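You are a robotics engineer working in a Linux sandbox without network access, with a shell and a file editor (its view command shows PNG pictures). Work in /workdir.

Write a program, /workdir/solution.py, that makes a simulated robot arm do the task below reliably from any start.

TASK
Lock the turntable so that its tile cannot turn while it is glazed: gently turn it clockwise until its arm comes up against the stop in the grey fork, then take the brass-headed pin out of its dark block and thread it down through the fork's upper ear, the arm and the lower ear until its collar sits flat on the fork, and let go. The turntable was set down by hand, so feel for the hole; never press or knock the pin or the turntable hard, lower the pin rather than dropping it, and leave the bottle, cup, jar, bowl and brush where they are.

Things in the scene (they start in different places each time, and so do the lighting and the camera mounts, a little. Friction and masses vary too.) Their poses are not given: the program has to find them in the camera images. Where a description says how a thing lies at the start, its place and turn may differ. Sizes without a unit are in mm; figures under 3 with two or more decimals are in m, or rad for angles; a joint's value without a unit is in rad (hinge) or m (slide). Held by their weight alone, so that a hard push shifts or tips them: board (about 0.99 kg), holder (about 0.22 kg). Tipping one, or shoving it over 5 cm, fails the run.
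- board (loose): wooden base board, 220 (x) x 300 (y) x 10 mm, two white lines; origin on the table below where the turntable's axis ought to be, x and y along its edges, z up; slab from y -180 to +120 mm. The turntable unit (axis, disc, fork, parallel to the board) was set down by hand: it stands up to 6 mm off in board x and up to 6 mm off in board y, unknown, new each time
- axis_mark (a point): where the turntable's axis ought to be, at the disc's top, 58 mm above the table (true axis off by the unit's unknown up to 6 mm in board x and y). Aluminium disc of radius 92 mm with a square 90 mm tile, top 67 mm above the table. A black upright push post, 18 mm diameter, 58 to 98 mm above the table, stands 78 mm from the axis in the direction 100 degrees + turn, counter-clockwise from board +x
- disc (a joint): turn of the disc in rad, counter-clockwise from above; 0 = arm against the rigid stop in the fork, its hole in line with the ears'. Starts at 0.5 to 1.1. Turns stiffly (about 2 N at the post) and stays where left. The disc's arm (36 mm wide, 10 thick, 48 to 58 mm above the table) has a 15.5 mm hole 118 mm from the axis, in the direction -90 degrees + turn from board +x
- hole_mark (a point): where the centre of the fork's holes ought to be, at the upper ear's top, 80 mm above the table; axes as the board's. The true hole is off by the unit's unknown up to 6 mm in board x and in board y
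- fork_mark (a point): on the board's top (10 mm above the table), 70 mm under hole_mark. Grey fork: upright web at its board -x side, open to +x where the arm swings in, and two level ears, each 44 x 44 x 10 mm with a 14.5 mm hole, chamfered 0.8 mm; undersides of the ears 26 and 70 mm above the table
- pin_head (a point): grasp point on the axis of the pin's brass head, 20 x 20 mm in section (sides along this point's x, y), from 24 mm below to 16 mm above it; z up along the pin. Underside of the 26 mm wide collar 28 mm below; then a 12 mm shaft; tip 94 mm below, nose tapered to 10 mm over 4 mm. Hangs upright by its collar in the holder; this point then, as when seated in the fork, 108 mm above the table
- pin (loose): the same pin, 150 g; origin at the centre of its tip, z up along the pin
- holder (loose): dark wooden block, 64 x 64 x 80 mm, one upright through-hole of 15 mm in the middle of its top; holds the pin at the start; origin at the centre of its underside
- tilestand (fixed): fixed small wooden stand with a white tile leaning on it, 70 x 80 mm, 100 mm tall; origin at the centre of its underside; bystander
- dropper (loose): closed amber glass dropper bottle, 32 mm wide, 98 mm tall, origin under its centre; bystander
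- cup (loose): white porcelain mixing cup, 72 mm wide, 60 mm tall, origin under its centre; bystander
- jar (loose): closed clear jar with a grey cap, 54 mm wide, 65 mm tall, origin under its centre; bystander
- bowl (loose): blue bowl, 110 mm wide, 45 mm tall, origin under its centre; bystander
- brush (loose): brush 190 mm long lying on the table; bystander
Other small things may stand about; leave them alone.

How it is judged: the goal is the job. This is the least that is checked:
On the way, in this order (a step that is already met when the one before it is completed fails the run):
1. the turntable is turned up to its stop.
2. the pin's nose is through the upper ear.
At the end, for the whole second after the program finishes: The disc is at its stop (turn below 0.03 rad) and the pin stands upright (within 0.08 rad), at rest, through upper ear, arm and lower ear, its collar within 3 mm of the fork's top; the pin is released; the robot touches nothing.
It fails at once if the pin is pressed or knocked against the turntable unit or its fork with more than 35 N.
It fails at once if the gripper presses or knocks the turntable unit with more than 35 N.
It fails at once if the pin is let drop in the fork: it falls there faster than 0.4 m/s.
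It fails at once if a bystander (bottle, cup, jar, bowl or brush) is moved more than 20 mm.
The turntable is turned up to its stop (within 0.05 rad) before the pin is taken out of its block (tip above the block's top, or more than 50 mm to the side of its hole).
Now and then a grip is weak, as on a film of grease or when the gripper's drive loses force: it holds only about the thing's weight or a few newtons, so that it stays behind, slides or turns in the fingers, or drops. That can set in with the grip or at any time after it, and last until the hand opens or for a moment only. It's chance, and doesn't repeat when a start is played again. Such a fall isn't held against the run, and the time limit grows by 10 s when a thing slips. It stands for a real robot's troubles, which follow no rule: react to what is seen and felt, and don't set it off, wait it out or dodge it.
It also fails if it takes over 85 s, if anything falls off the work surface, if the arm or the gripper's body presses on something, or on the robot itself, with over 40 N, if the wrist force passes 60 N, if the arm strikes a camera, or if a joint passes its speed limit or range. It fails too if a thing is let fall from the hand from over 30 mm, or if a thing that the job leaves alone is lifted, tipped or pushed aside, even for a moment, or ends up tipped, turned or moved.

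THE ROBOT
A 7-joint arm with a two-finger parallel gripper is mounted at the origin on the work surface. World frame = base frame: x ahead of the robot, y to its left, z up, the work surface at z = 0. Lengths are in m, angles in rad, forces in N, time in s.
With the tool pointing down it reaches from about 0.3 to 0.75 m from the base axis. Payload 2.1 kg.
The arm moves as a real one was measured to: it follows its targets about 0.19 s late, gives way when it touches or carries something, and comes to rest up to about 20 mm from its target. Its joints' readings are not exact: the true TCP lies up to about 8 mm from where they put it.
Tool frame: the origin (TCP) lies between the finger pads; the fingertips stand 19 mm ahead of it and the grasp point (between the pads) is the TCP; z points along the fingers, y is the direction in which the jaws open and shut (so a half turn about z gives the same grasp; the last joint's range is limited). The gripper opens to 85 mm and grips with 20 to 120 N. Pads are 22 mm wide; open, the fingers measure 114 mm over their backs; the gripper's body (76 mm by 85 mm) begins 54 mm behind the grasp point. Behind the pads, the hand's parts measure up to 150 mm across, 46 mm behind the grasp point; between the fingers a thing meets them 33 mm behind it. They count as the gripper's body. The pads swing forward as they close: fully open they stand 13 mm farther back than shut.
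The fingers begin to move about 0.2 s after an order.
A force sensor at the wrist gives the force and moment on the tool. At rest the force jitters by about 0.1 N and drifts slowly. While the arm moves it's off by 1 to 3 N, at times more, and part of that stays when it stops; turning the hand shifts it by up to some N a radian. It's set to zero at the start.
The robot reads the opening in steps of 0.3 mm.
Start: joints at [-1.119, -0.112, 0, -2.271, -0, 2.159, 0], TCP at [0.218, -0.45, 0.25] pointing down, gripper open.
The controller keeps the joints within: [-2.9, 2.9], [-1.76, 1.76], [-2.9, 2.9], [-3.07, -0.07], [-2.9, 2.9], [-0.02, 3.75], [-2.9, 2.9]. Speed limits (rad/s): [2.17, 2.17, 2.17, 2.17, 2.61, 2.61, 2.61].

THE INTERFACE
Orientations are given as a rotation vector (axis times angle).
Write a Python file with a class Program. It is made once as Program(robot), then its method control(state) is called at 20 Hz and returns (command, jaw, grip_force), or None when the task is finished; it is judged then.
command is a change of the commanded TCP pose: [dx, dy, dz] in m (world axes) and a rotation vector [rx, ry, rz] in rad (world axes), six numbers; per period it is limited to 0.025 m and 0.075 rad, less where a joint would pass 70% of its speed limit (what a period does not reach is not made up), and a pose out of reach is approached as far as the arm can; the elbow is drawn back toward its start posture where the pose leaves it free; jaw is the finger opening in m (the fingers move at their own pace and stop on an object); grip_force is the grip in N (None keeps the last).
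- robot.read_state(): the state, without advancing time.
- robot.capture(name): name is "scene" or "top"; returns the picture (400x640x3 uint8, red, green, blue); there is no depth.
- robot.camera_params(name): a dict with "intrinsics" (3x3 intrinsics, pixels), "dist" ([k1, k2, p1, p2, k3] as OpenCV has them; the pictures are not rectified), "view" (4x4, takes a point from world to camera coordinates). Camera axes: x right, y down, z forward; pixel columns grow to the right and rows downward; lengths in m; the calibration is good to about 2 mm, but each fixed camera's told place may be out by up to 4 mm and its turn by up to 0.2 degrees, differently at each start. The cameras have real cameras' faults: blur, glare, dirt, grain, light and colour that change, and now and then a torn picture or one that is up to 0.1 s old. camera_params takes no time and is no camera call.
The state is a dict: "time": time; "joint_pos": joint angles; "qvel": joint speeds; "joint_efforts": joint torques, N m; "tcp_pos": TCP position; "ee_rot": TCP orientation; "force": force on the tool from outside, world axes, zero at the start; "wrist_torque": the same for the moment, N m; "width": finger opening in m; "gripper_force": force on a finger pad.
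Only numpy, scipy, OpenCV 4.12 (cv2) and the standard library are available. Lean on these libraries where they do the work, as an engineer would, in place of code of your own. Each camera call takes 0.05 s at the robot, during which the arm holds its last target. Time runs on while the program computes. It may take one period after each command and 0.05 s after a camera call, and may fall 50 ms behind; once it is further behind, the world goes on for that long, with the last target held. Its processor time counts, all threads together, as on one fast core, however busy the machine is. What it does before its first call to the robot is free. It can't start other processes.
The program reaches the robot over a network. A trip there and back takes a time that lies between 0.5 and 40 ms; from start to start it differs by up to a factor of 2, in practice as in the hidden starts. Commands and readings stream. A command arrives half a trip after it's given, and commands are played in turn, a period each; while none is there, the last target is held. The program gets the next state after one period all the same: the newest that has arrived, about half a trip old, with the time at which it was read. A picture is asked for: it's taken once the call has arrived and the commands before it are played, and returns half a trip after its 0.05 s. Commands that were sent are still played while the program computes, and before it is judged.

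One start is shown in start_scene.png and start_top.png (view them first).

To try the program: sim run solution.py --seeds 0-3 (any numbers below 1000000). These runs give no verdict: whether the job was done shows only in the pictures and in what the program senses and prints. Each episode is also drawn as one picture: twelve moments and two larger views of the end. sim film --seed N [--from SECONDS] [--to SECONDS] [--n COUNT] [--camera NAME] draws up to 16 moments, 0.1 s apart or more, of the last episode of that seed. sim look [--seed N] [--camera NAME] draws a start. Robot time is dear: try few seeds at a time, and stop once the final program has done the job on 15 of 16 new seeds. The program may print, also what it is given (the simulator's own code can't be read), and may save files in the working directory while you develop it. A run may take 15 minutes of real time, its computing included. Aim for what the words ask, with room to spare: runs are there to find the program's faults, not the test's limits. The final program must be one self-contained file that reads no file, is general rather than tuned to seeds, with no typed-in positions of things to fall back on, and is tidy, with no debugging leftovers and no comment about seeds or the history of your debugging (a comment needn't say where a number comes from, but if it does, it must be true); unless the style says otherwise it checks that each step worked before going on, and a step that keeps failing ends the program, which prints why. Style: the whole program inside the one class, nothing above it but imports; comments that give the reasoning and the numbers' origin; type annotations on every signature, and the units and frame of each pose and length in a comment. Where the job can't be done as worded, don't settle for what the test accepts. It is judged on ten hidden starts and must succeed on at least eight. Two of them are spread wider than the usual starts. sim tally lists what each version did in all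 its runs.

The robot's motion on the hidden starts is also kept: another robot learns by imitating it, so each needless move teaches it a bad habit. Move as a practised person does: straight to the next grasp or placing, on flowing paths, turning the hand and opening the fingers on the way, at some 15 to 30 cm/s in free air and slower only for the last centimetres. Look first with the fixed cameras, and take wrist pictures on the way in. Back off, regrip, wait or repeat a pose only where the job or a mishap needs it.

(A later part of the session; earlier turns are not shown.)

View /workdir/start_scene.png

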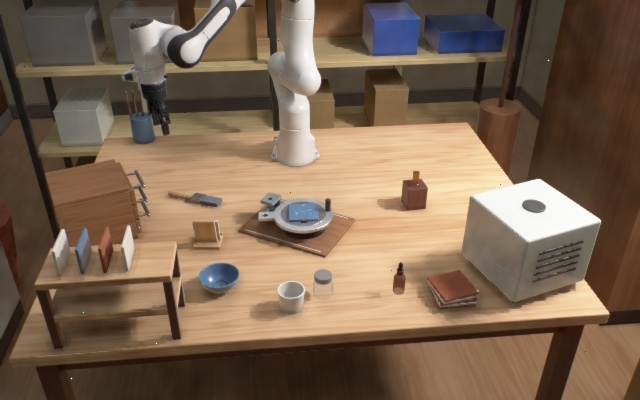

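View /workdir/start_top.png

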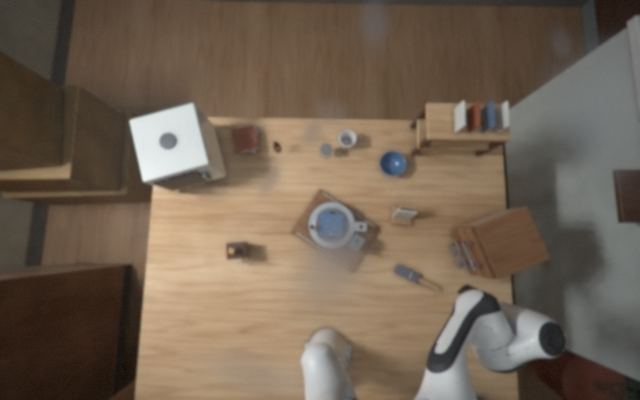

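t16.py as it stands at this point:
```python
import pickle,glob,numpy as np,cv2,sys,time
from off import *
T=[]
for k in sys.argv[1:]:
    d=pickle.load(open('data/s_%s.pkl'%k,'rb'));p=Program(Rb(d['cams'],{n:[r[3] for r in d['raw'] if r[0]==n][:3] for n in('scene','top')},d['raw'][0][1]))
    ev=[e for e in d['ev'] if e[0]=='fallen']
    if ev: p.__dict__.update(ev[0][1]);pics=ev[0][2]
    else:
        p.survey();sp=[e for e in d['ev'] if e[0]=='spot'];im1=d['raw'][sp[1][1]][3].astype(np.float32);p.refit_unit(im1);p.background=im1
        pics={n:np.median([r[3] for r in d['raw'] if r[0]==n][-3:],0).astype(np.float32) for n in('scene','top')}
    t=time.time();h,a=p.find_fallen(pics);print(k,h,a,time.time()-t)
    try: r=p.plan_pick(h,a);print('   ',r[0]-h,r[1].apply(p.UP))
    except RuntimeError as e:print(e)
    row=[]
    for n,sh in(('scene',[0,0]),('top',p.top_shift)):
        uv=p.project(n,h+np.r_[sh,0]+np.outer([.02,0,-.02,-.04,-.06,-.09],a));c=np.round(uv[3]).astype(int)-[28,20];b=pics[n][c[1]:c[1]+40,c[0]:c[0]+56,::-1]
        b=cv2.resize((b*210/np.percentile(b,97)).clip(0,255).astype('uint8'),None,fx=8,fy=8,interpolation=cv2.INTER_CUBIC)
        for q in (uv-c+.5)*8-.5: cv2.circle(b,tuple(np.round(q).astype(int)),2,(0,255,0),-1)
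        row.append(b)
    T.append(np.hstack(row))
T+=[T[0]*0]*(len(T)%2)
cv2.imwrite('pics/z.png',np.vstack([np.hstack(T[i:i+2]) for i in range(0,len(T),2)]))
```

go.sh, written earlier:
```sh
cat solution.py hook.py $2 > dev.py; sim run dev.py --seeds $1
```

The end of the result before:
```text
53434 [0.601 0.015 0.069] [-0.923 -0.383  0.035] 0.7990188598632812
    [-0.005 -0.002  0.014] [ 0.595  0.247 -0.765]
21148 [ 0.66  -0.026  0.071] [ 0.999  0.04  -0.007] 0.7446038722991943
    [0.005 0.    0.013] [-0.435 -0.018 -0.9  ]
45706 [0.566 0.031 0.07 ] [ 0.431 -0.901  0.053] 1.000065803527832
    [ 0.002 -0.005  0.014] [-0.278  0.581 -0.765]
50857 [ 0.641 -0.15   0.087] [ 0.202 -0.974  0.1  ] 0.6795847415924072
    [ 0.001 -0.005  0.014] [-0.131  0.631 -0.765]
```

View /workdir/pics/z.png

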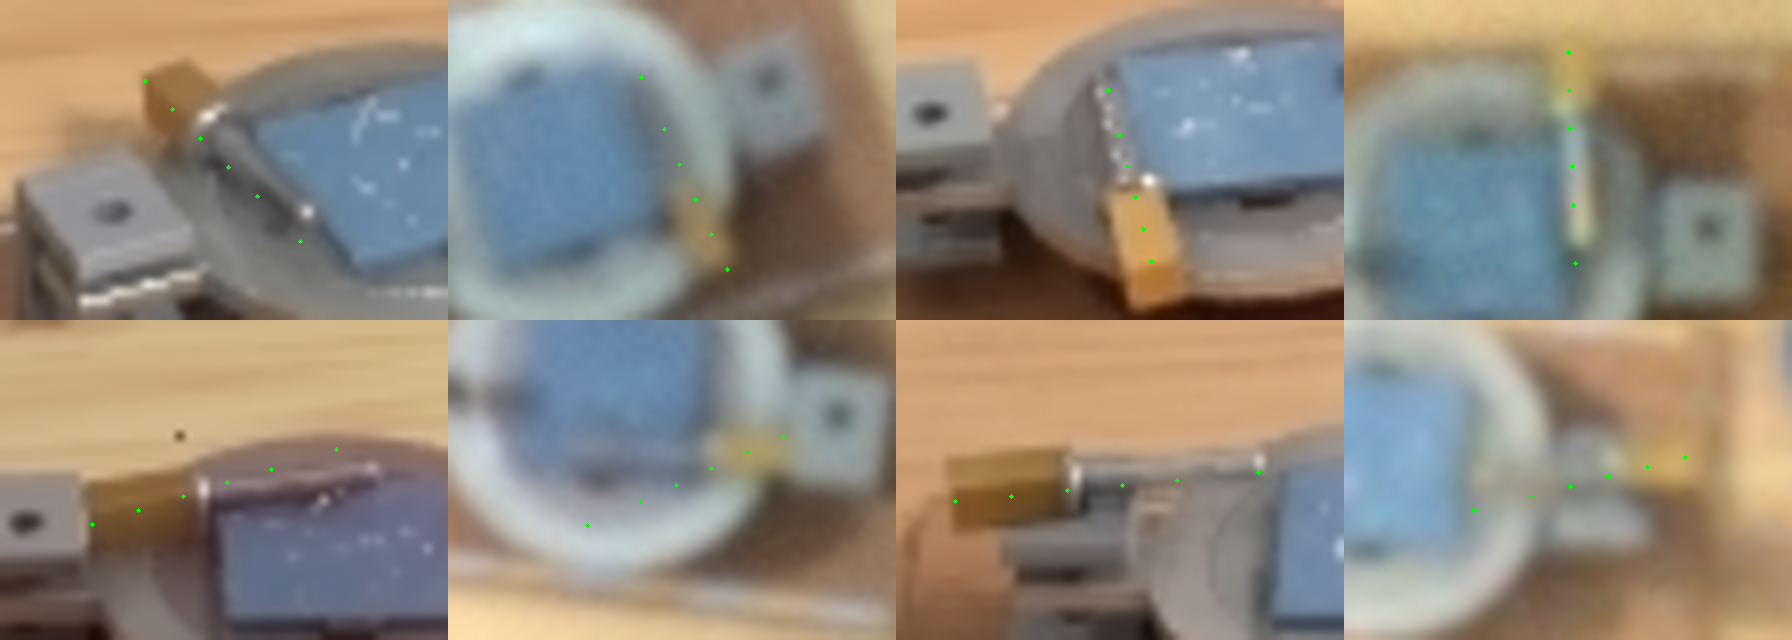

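```bash
cd /workdir; bash go.sh 1,3 d1.py | grep -v " off \|spot\|refit"; (echo "DROP_AT=1.45"; cat drop.py) > d2.py;  bash go.sh 2,10,11 d2.py | grep -v " off \|spot\|refit"; OMP_NUM_THREADS=1 python3 t16.py 53434 45706 21148 12544 56161
```

View /workdir/pics/z.png

```text
seed 1: ran (59.92 s, 0.71 s of it while the program computed)
  {'wrist_N': 11.69, 'joint_speed': 0.7}
    10.12 hold [-1.4  0.  94.8  3.2] w 20.3 gf 59
    12.53 GRIP DIP 0.0 0.023659999999999997
    14.32 rise None [-0.02, -0.14, -0.03, -0.0] holder -0.03 of 0.25
    14.32 rise None [-0.02, -0.14, -0.03, -0.0] holder -0.03 of 0.25
    18.25 fallen [605.2  14.   67.9] [-88.4 -46.4   5.6]
    18.25 pick [600.8  11.7  81.7] [ 57.   29.9 -76.5]
    24.94 hold [  60.3    0.    75.1 -814.3] w 19.2 gf 57
    28.81   shaft [-2.1  4.8] lean 0.013 q 0.87
    28.81   pin [  67.3    0.1   92.6 -744.8] moved [ -4.4  -6.6 -17.1]
    30.43   shaft [-0.2  3.6] lean -0.025 q 0.83
    30.43   pin [  74.4    0.1  101.9 -734.3] moved [ -0.6  -0.9 -11.7]
    34.02 home False [-4.1  1.1 54.3] Fmax [1.6 1.8 8.7]
    35.84   shaft [-0.5 -4.2] lean 0.028 q 0.76
    35.84   pin [  64.4    0.1   93.2 -715.7] moved [-0.8 -1.1 13.2]
    37.14 TOUCH depth -1.5 at [-5.   1.2  1.5] F [-0.1  0.3  3.6]
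    37.14   pin [  65.2   -0.2   94.4 -715.2] moved [-0.4 -0.  -1.4]
    38.39 TOUCH depth -0.3 at [-3.2 -0.8  0.3] F [0.1 0.8 2.9]
    38.39   pin [  65.3   -0.3   94.5 -715.1] moved [-0.1 -0.  -0.2]
    39.59 TOUCH depth -0.2 at [-3.  -0.9  0.2] F [0.2 0.7 2.1]
    39.59   pin [  65.3   -0.3   94.6 -715.1] moved [-0.  -0.  -0.1]
    40.84 TOUCH depth -0.1 at [-3.6 -0.3  0.1] F [0.2 0.7 2.2]
    40.84   pin [  65.3   -0.3   94.6 -715. ] moved [-0. -0. -0.]
    42.14 TOUCH depth -0.0 at [-3.5  0.   0. ] F [0.2 0.6 2.6]
    42.14   pin [  65.3   -0.3   94.6 -715. ] moved [-0. -0. -0.]
    43.26   shaft [0.6 1.4] lean -0.025 q 0.81
    43.26   pin [  69.6   -0.3   95.9 -748.8] moved [ 1.3  1.8 -3.9]
    44.66 TOUCH depth 4.1 at [-3.4  1.  -4.1] F [0.1 0.1 2.8]
    44.66   pin [  66.8   -0.2   92.9 -748.8] moved [ 0.  -0.   4.1]
    46.01 TOUCH depth -0.3 at [-1.4  0.1  0.3] F [ 0.  -0.3  2.7]
    46.01   pin [  66.8   -0.2   93.1 -747.9] moved [-0.1 -0.1 -0.1]
    47.31 TOUCH depth -0.2 at [-2.1  1.   0.2] F [0.2 0.4 1.8]
    47.31   pin [  66.9   -0.3   93.1 -747.8] moved [-0.  -0.  -0.1]
    48.61 TOUCH depth -0.1 at [-2.2  1.8  0.1] F [0.2 0.4 2.1]
    48.61   pin [  66.9   -0.3   93.1 -747.7] moved [-0. -0. -0.]
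    49.91 TOUCH depth -0.1 at [-2.4  2.2  0.1] F [0.2 0.3 2.4]
    49.91   pin [  66.9   -0.3   93.2 -747.6] moved [-0. -0. -0.]
    51.02   shaft [-0.1  1.8] lean 0.000 q 0.82
    51.02   pin [  70.6   -0.2   97.8 -744.1] moved [-0.2 -0.4 -5.9]
    52.52 TOUCH depth 6.1 at [-3.8  2.  -6.1] F [-0.2  0.4  3.5]
    52.52   pin [  66.5   -0.2   93.3 -744.1] moved [0.  0.  6.1]
    53.88 TOUCH depth -0.2 at [-1.9 -0.3  0.2] F [-0.5 -0.3  2. ]
    53.88   pin [  66.5   -0.2   93.4 -743.6] moved [-0.  -0.  -0.1]
    55.17 TOUCH depth -0.2 at [-2.1  1.4  0.2] F [0.  0.3 2. ]
    55.17   pin [  66.5   -0.2   93.5 -743.3] moved [-0.  -0.  -0.1]
    56.48 TOUCH depth -0.1 at [-2.6  1.9  0.1] F [-0.1  0.2  2.3]
    56.48   pin [  66.5   -0.2   93.5 -743.2] moved [-0. -0. -0.]
    57.73 TOUCH depth -0.0 at [-2.7  2.3  0. ] F [0.2 0.5 2.3]
    57.73   pin [  66.5   -0.2   93.5 -743.1] moved [-0. -0. -0.]
    Giving up: the pin does not go through the fork.
    id 53434
seed 3: ran (75.38 s, 1.59 s of it while the program computed)
  {'wrist_N': 8.28, 'joint_speed': 0.61}
       crowd 0.17
       crowd 0.17
    9.82 hold [-1.5  0.  93.9  3.1] w 19.2 gf 59
    12.18 GRIP DIP 0.0 0.022879999999999998
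    14.53 rise None [-0.04, 0.01, -0.0, -0.01] holder -0.01 of 0.96
    14.53 rise None [-0.04, 0.01, -0.0, -0.01] holder -0.01 of 0.96
    18.23 fallen [532.6  31.9  70.8] [-65.6  74.6 -11.1]
    18.23 pick [529.4  35.6  83.7] [ 42.6 -48.4 -76.5]
    25.76 rise None [-0.03, 0.01, -0.0, -0.01] holder -0.01 of 0.96
    25.76 rise None [-0.03, 0.01, -0.0, -0.01] holder -0.01 of 0.96
    29.47 fallen [528.6  36.1  70.8] [-61.   78.9  -6.7]
    29.47 pick [525.6  40.1  84. ] [ 39.4 -51.  -76.5]
    37.10 rise None [-0.03, 0.01, 0.0, -0.0] holder -0.01 of 0.96
    37.10 rise None [-0.03, 0.01, 0.0, -0.0] holder -0.01 of 0.96
    40.75 fallen [520.7  41.8  68.6] [ 11.8 -99.2   4.2]
    40.75 pick [521.3  36.8  82.3] [ -7.6  64.  -76.5]
    47.35 hold [-62.   -0.   74.8 830.9] w 20.3 gf 56
    50.62   shaft [6.8 2.6] lean -0.133 q 0.91
    50.62   pin [-84.1  -0.1  68.1 973.7] moved [ -2.2  19.7 -11.8]
    51.63   shaft [1.4 0.6] lean -0.052 q 0.91
    51.63   pin [ -88.5   -0.1   66.3 1022.2] moved [-0.5  3.9 -2.6]
    52.65   shaft [0.  0.2] lean 0.000 q 0.95
    52.65   pin [ -88.8   -0.1   66.5 1023.2] moved [-0.  -0.  -0.3]
    54.40 TOUCH depth 5.0 at [ 1.2  0.1 -5. ] F [ 0.1 -0.3  2. ]
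    54.40   pin [ -84.5   -0.1   63.9 1023.2] moved [ 0. -0.  5.]
    55.90 TOUCH depth 0.3 at [-0.3  2.1 -0.3] F [ 0.2 -0.1  3.5]
    55.90   pin [ -84.4   -0.1   63.8 1023.5] moved [-0.   0.   0.1]
    57.45 TOUCH depth -0.1 at [-0.2 -2.8  0.1] F [ 0. -0.  2.]
    57.45   pin [ -84.4   -0.1   63.8 1023.3] moved [ 0. -0. -0.]
    58.85 TOUCH depth 0.2 at [-2.1  3.6 -0.2] F [-0.8  0.1  2.8]
    58.85   pin [ -84.4   -0.1   63.8 1023.4] moved [-0.  0.  0.]
    60.10 TOUCH depth 0.3 at [-1.6 -0.  -0.3] F [-0.  -0.4  3.1]
    60.10   pin [ -84.4   -0.1   63.7 1024. ] moved [-0.   0.1  0.1]
    61.22   shaft [-0.1  1.4] lean 0.000 q 0.94
    61.22   pin [ -88.    -0.2   66.6 1017.7] moved [ 0.1 -0.6 -4.6]
    62.72 TOUCH depth 4.5 at [ 3.2  0.8 -4.5] F [-0.5  0.6  3. ]
    62.72   pin [ -84.2   -0.2   64.3 1017.6] moved [0.  0.  4.5]
    64.12 TOUCH depth -0.0 at [1.3 5.2 0. ] F [-0.2  0.3  2.5]
    64.12   pin [ -84.2   -0.2   64.3 1017.6] moved [-0. -0. -0.]
    65.32 TOUCH depth -0.1 at [ 2.  -5.5  0.1] F [ 0.1 -0.1  2.1]
    65.32   pin [ -84.2   -0.2   64.3 1017.5] moved [ 0. -0. -0.]
    66.77 TOUCH depth 0.2 at [-3.2  6.5 -0.2] F [-0.5  0.4  3.9]
    66.77   pin [ -84.2   -0.2   64.3 1017.1] moved [ 0.  -0.   0.1]
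    68.17 TOUCH depth 0.2 at [-3.9 -3.4 -0.2] F [-0.5  0.8  2.6]
    68.17   pin [ -84.2   -0.2   64.2 1017.8] moved [-0.   0.1  0. ]
    69.28   shaft [0.1 1.4] lean -0.012 q 0.95
    69.28   pin [ -88.4   -0.2   66.4 1022.5] moved [-0.   0.3 -4.8]
    72.43 home True [-3.   1.  -2.4] Fmax [1.8 1.  2.5]
    73.73 rise 0.0 [0.73, 0.48, -0.0, -0.0] holder 0.01 of 0.96
    The turntable is locked.
    id 45706
2 run
seed 2: ran (19.89 s, 0.79 s of it while the program computed)
  {'wrist_N': 7.02, 'joint_speed': 0.37}
    10.14 hold [ 0.7 -0.  93.9 -6. ] w 19.2 gf 59
    11.89 GRIP DIP 0.0 0.022879999999999998
    14.19 rise None [0.0, -0.0, -0.0, -0.0] holder 0.06 of 0.55
    14.19 rise None [0.0, -0.0, -0.0, -0.0] holder 0.06 of 0.55
    17.66 fallen [ 603.5 -185.7   10. ] [63.  76.7 12.1]
    Giving up: the pin has fallen where the hand cannot grip it.
    id 21148
seed 10: ran (44.35 s, 0.97 s of it while the program computed)
  {'wrist_N': 6.37, 'joint_speed': 0.7}
    9.82 hold [-1.6 -0.  94.1  7.1] w 19.2 gf 59
    11.53 GRIP DIP 0.0 0.022879999999999998
    14.22 rise None [0.01, 0.01, -0.0, -0.0] holder -0.03 of 0.62
    14.22 rise None [0.01, 0.0, 0.0, -0.0] holder -0.03 of 0.62
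    17.32 fallen [491.9 156.8  10.4] [ 48.8 -86.9   8.5]
    17.32 pick [494.3 152.5  24.3] [-31.6  56.2 -76.5]
    24.97 hold [-61.2  -0.   81.4 786. ] w 18.5 gf 62
    28.18   shaft [ 6.8 -0.4] lean -0.105 q 0.93
    28.18   pin [-81.9  -0.5  70.7 907.3] moved [-10.4  19.6  -7.1]
    29.20   shaft [1.1 0.6] lean -0.052 q 0.97
    29.20   pin [-83.7  -0.8  69.9 930.9] moved [-0.6  1.6 -0.9]
    30.45 TOUCH depth -1.9 at [1.3 0.2 1.9] F [-0.5 -0.   2.9]
    30.45   pin [-85.2  -0.2  70.8 931.5] moved [-0.6 -0.1 -1.7]
    31.85 TOUCH depth 0.2 at [-1.2 -0.4 -0.2] F [0.2 0.1 3. ]
    31.85   pin [-85.1  -0.2  70.8 931.5] moved [0.  0.  0.1]
    33.20 TOUCH depth -0.4 at [-2.9  1.1  0.4] F [-0.1 -0.1  2.1]
    33.20   pin [-85.2  -0.2  70.9 931.5] moved [-0.  -0.  -0.1]
    34.50 TOUCH depth -0.5 at [ 3.4 -0.5  0.5] F [ 0.1 -0.3  2.6]
    34.50   pin [-85.3  -0.2  70.9 931.6] moved [-0.  -0.  -0.1]
    35.85 TOUCH depth -0.2 at [0.4 1.6 0.2] F [-0.  -0.3  2.4]
    35.85   pin [-85.3  -0.2  70.9 931.6] moved [-0. -0. -0.]
    36.97   shaft [0.6 0. ] lean -0.040 q 0.97
    36.97   pin [-87.3  -0.1  69.7 955.5] moved [-1.1  1.9 -0.8]
    37.98   shaft [0.1 0.2] lean -0.012 q 0.97
    37.98   pin [-87.7  -0.2  69.8 959.4] moved [-0.1  0.2 -0.4]
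    41.48 home True [ 0.1  1.  -0.7] Fmax [0.9 1.  3.4]
    42.78 rise 0.0 [0.71, 0.31, 0.01, -0.0] holder -0.03 of 0.62
    The turntable is locked.
    id 12544
seed 11: ran (53.67 s, 1.62 s of it while the program computed)
  {'wrist_N': 6.09, 'joint_speed': 0.36}
       crowd 0.14
       crowd 0.11
       crowd 0.14
    10.07 hold [-2.7 -0.  93.8  7.5] w 19.2 gf 59
    11.78 GRIP DIP 0.0 0.023919999999999997
    14.38 rise None [-0.0, 0.01, -0.01, 0.01] holder -0.02 of 0.53
    14.38 rise None [-0.0, 0.01, -0.01, 0.01] holder -0.02 of 0.53
    17.66 fallen [534.8 133.1  20.5] [ 53.1 -82.3  20.1]
    17.66 pick [537.4 129.   35. ] [-23.6  36.5 -90. ]
    26.69 rise None [-0.0, 0.01, -0.01, 0.0] holder -0.02 of 0.53
    26.69 rise None [-0.0, 0.01, -0.01, 0.0] holder -0.02 of 0.53
    30.73 fallen [609.5 130.6  75.2] [ 39.1 -89.5  21.5]
    30.73 pick [611.4 126.1  89.7] [-25.8  59.  -76.5]
    39.40 rise None [-0.0, 0.01, -0.01, 0.0] holder -0.02 of 0.53
    39.40 rise None [-0.0, 0.01, -0.01, 0.0] holder -0.02 of 0.53
    43.49 fallen [623.4 128.1  86.5] [ 21.9 -96.1  17.1]
    43.49 pick [624.5 123.3 100.9] [-14.3  62.8 -76.5]
    52.08 rise None [0.0, 0.0, -0.01, 0.0] holder -0.01 of 0.53
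    Giving up: the pin keeps getting away from the fingers.
    id 56161
3 run
53434 [0.605 0.014 0.068] [-0.884 -0.464  0.056] 1.060307264328003
    [-0.004 -0.002  0.014] [ 0.57   0.299 -0.765]
45706 [0.533 0.032 0.071] [-0.656  0.746 -0.111] 0.8867557048797607
    [-0.003  0.004  0.013] [ 0.426 -0.484 -0.765]
21148 [ 0.603 -0.186  0.01 ] [0.63  0.767 0.121] 0.9002399444580078
the pin has fallen where the hand cannot grip it
12544 [0.492 0.157 0.01 ] [ 0.488 -0.869  0.085] 0.8469395637512207
    [ 0.002 -0.004  0.014] [-0.316  0.562 -0.765]
56161 [0.535 0.133 0.021] [ 0.531 -0.823  0.201] 0.7332704067230225
    [ 0.003 -0.004  0.015] [-0.236  0.365 -0.9  ]
```

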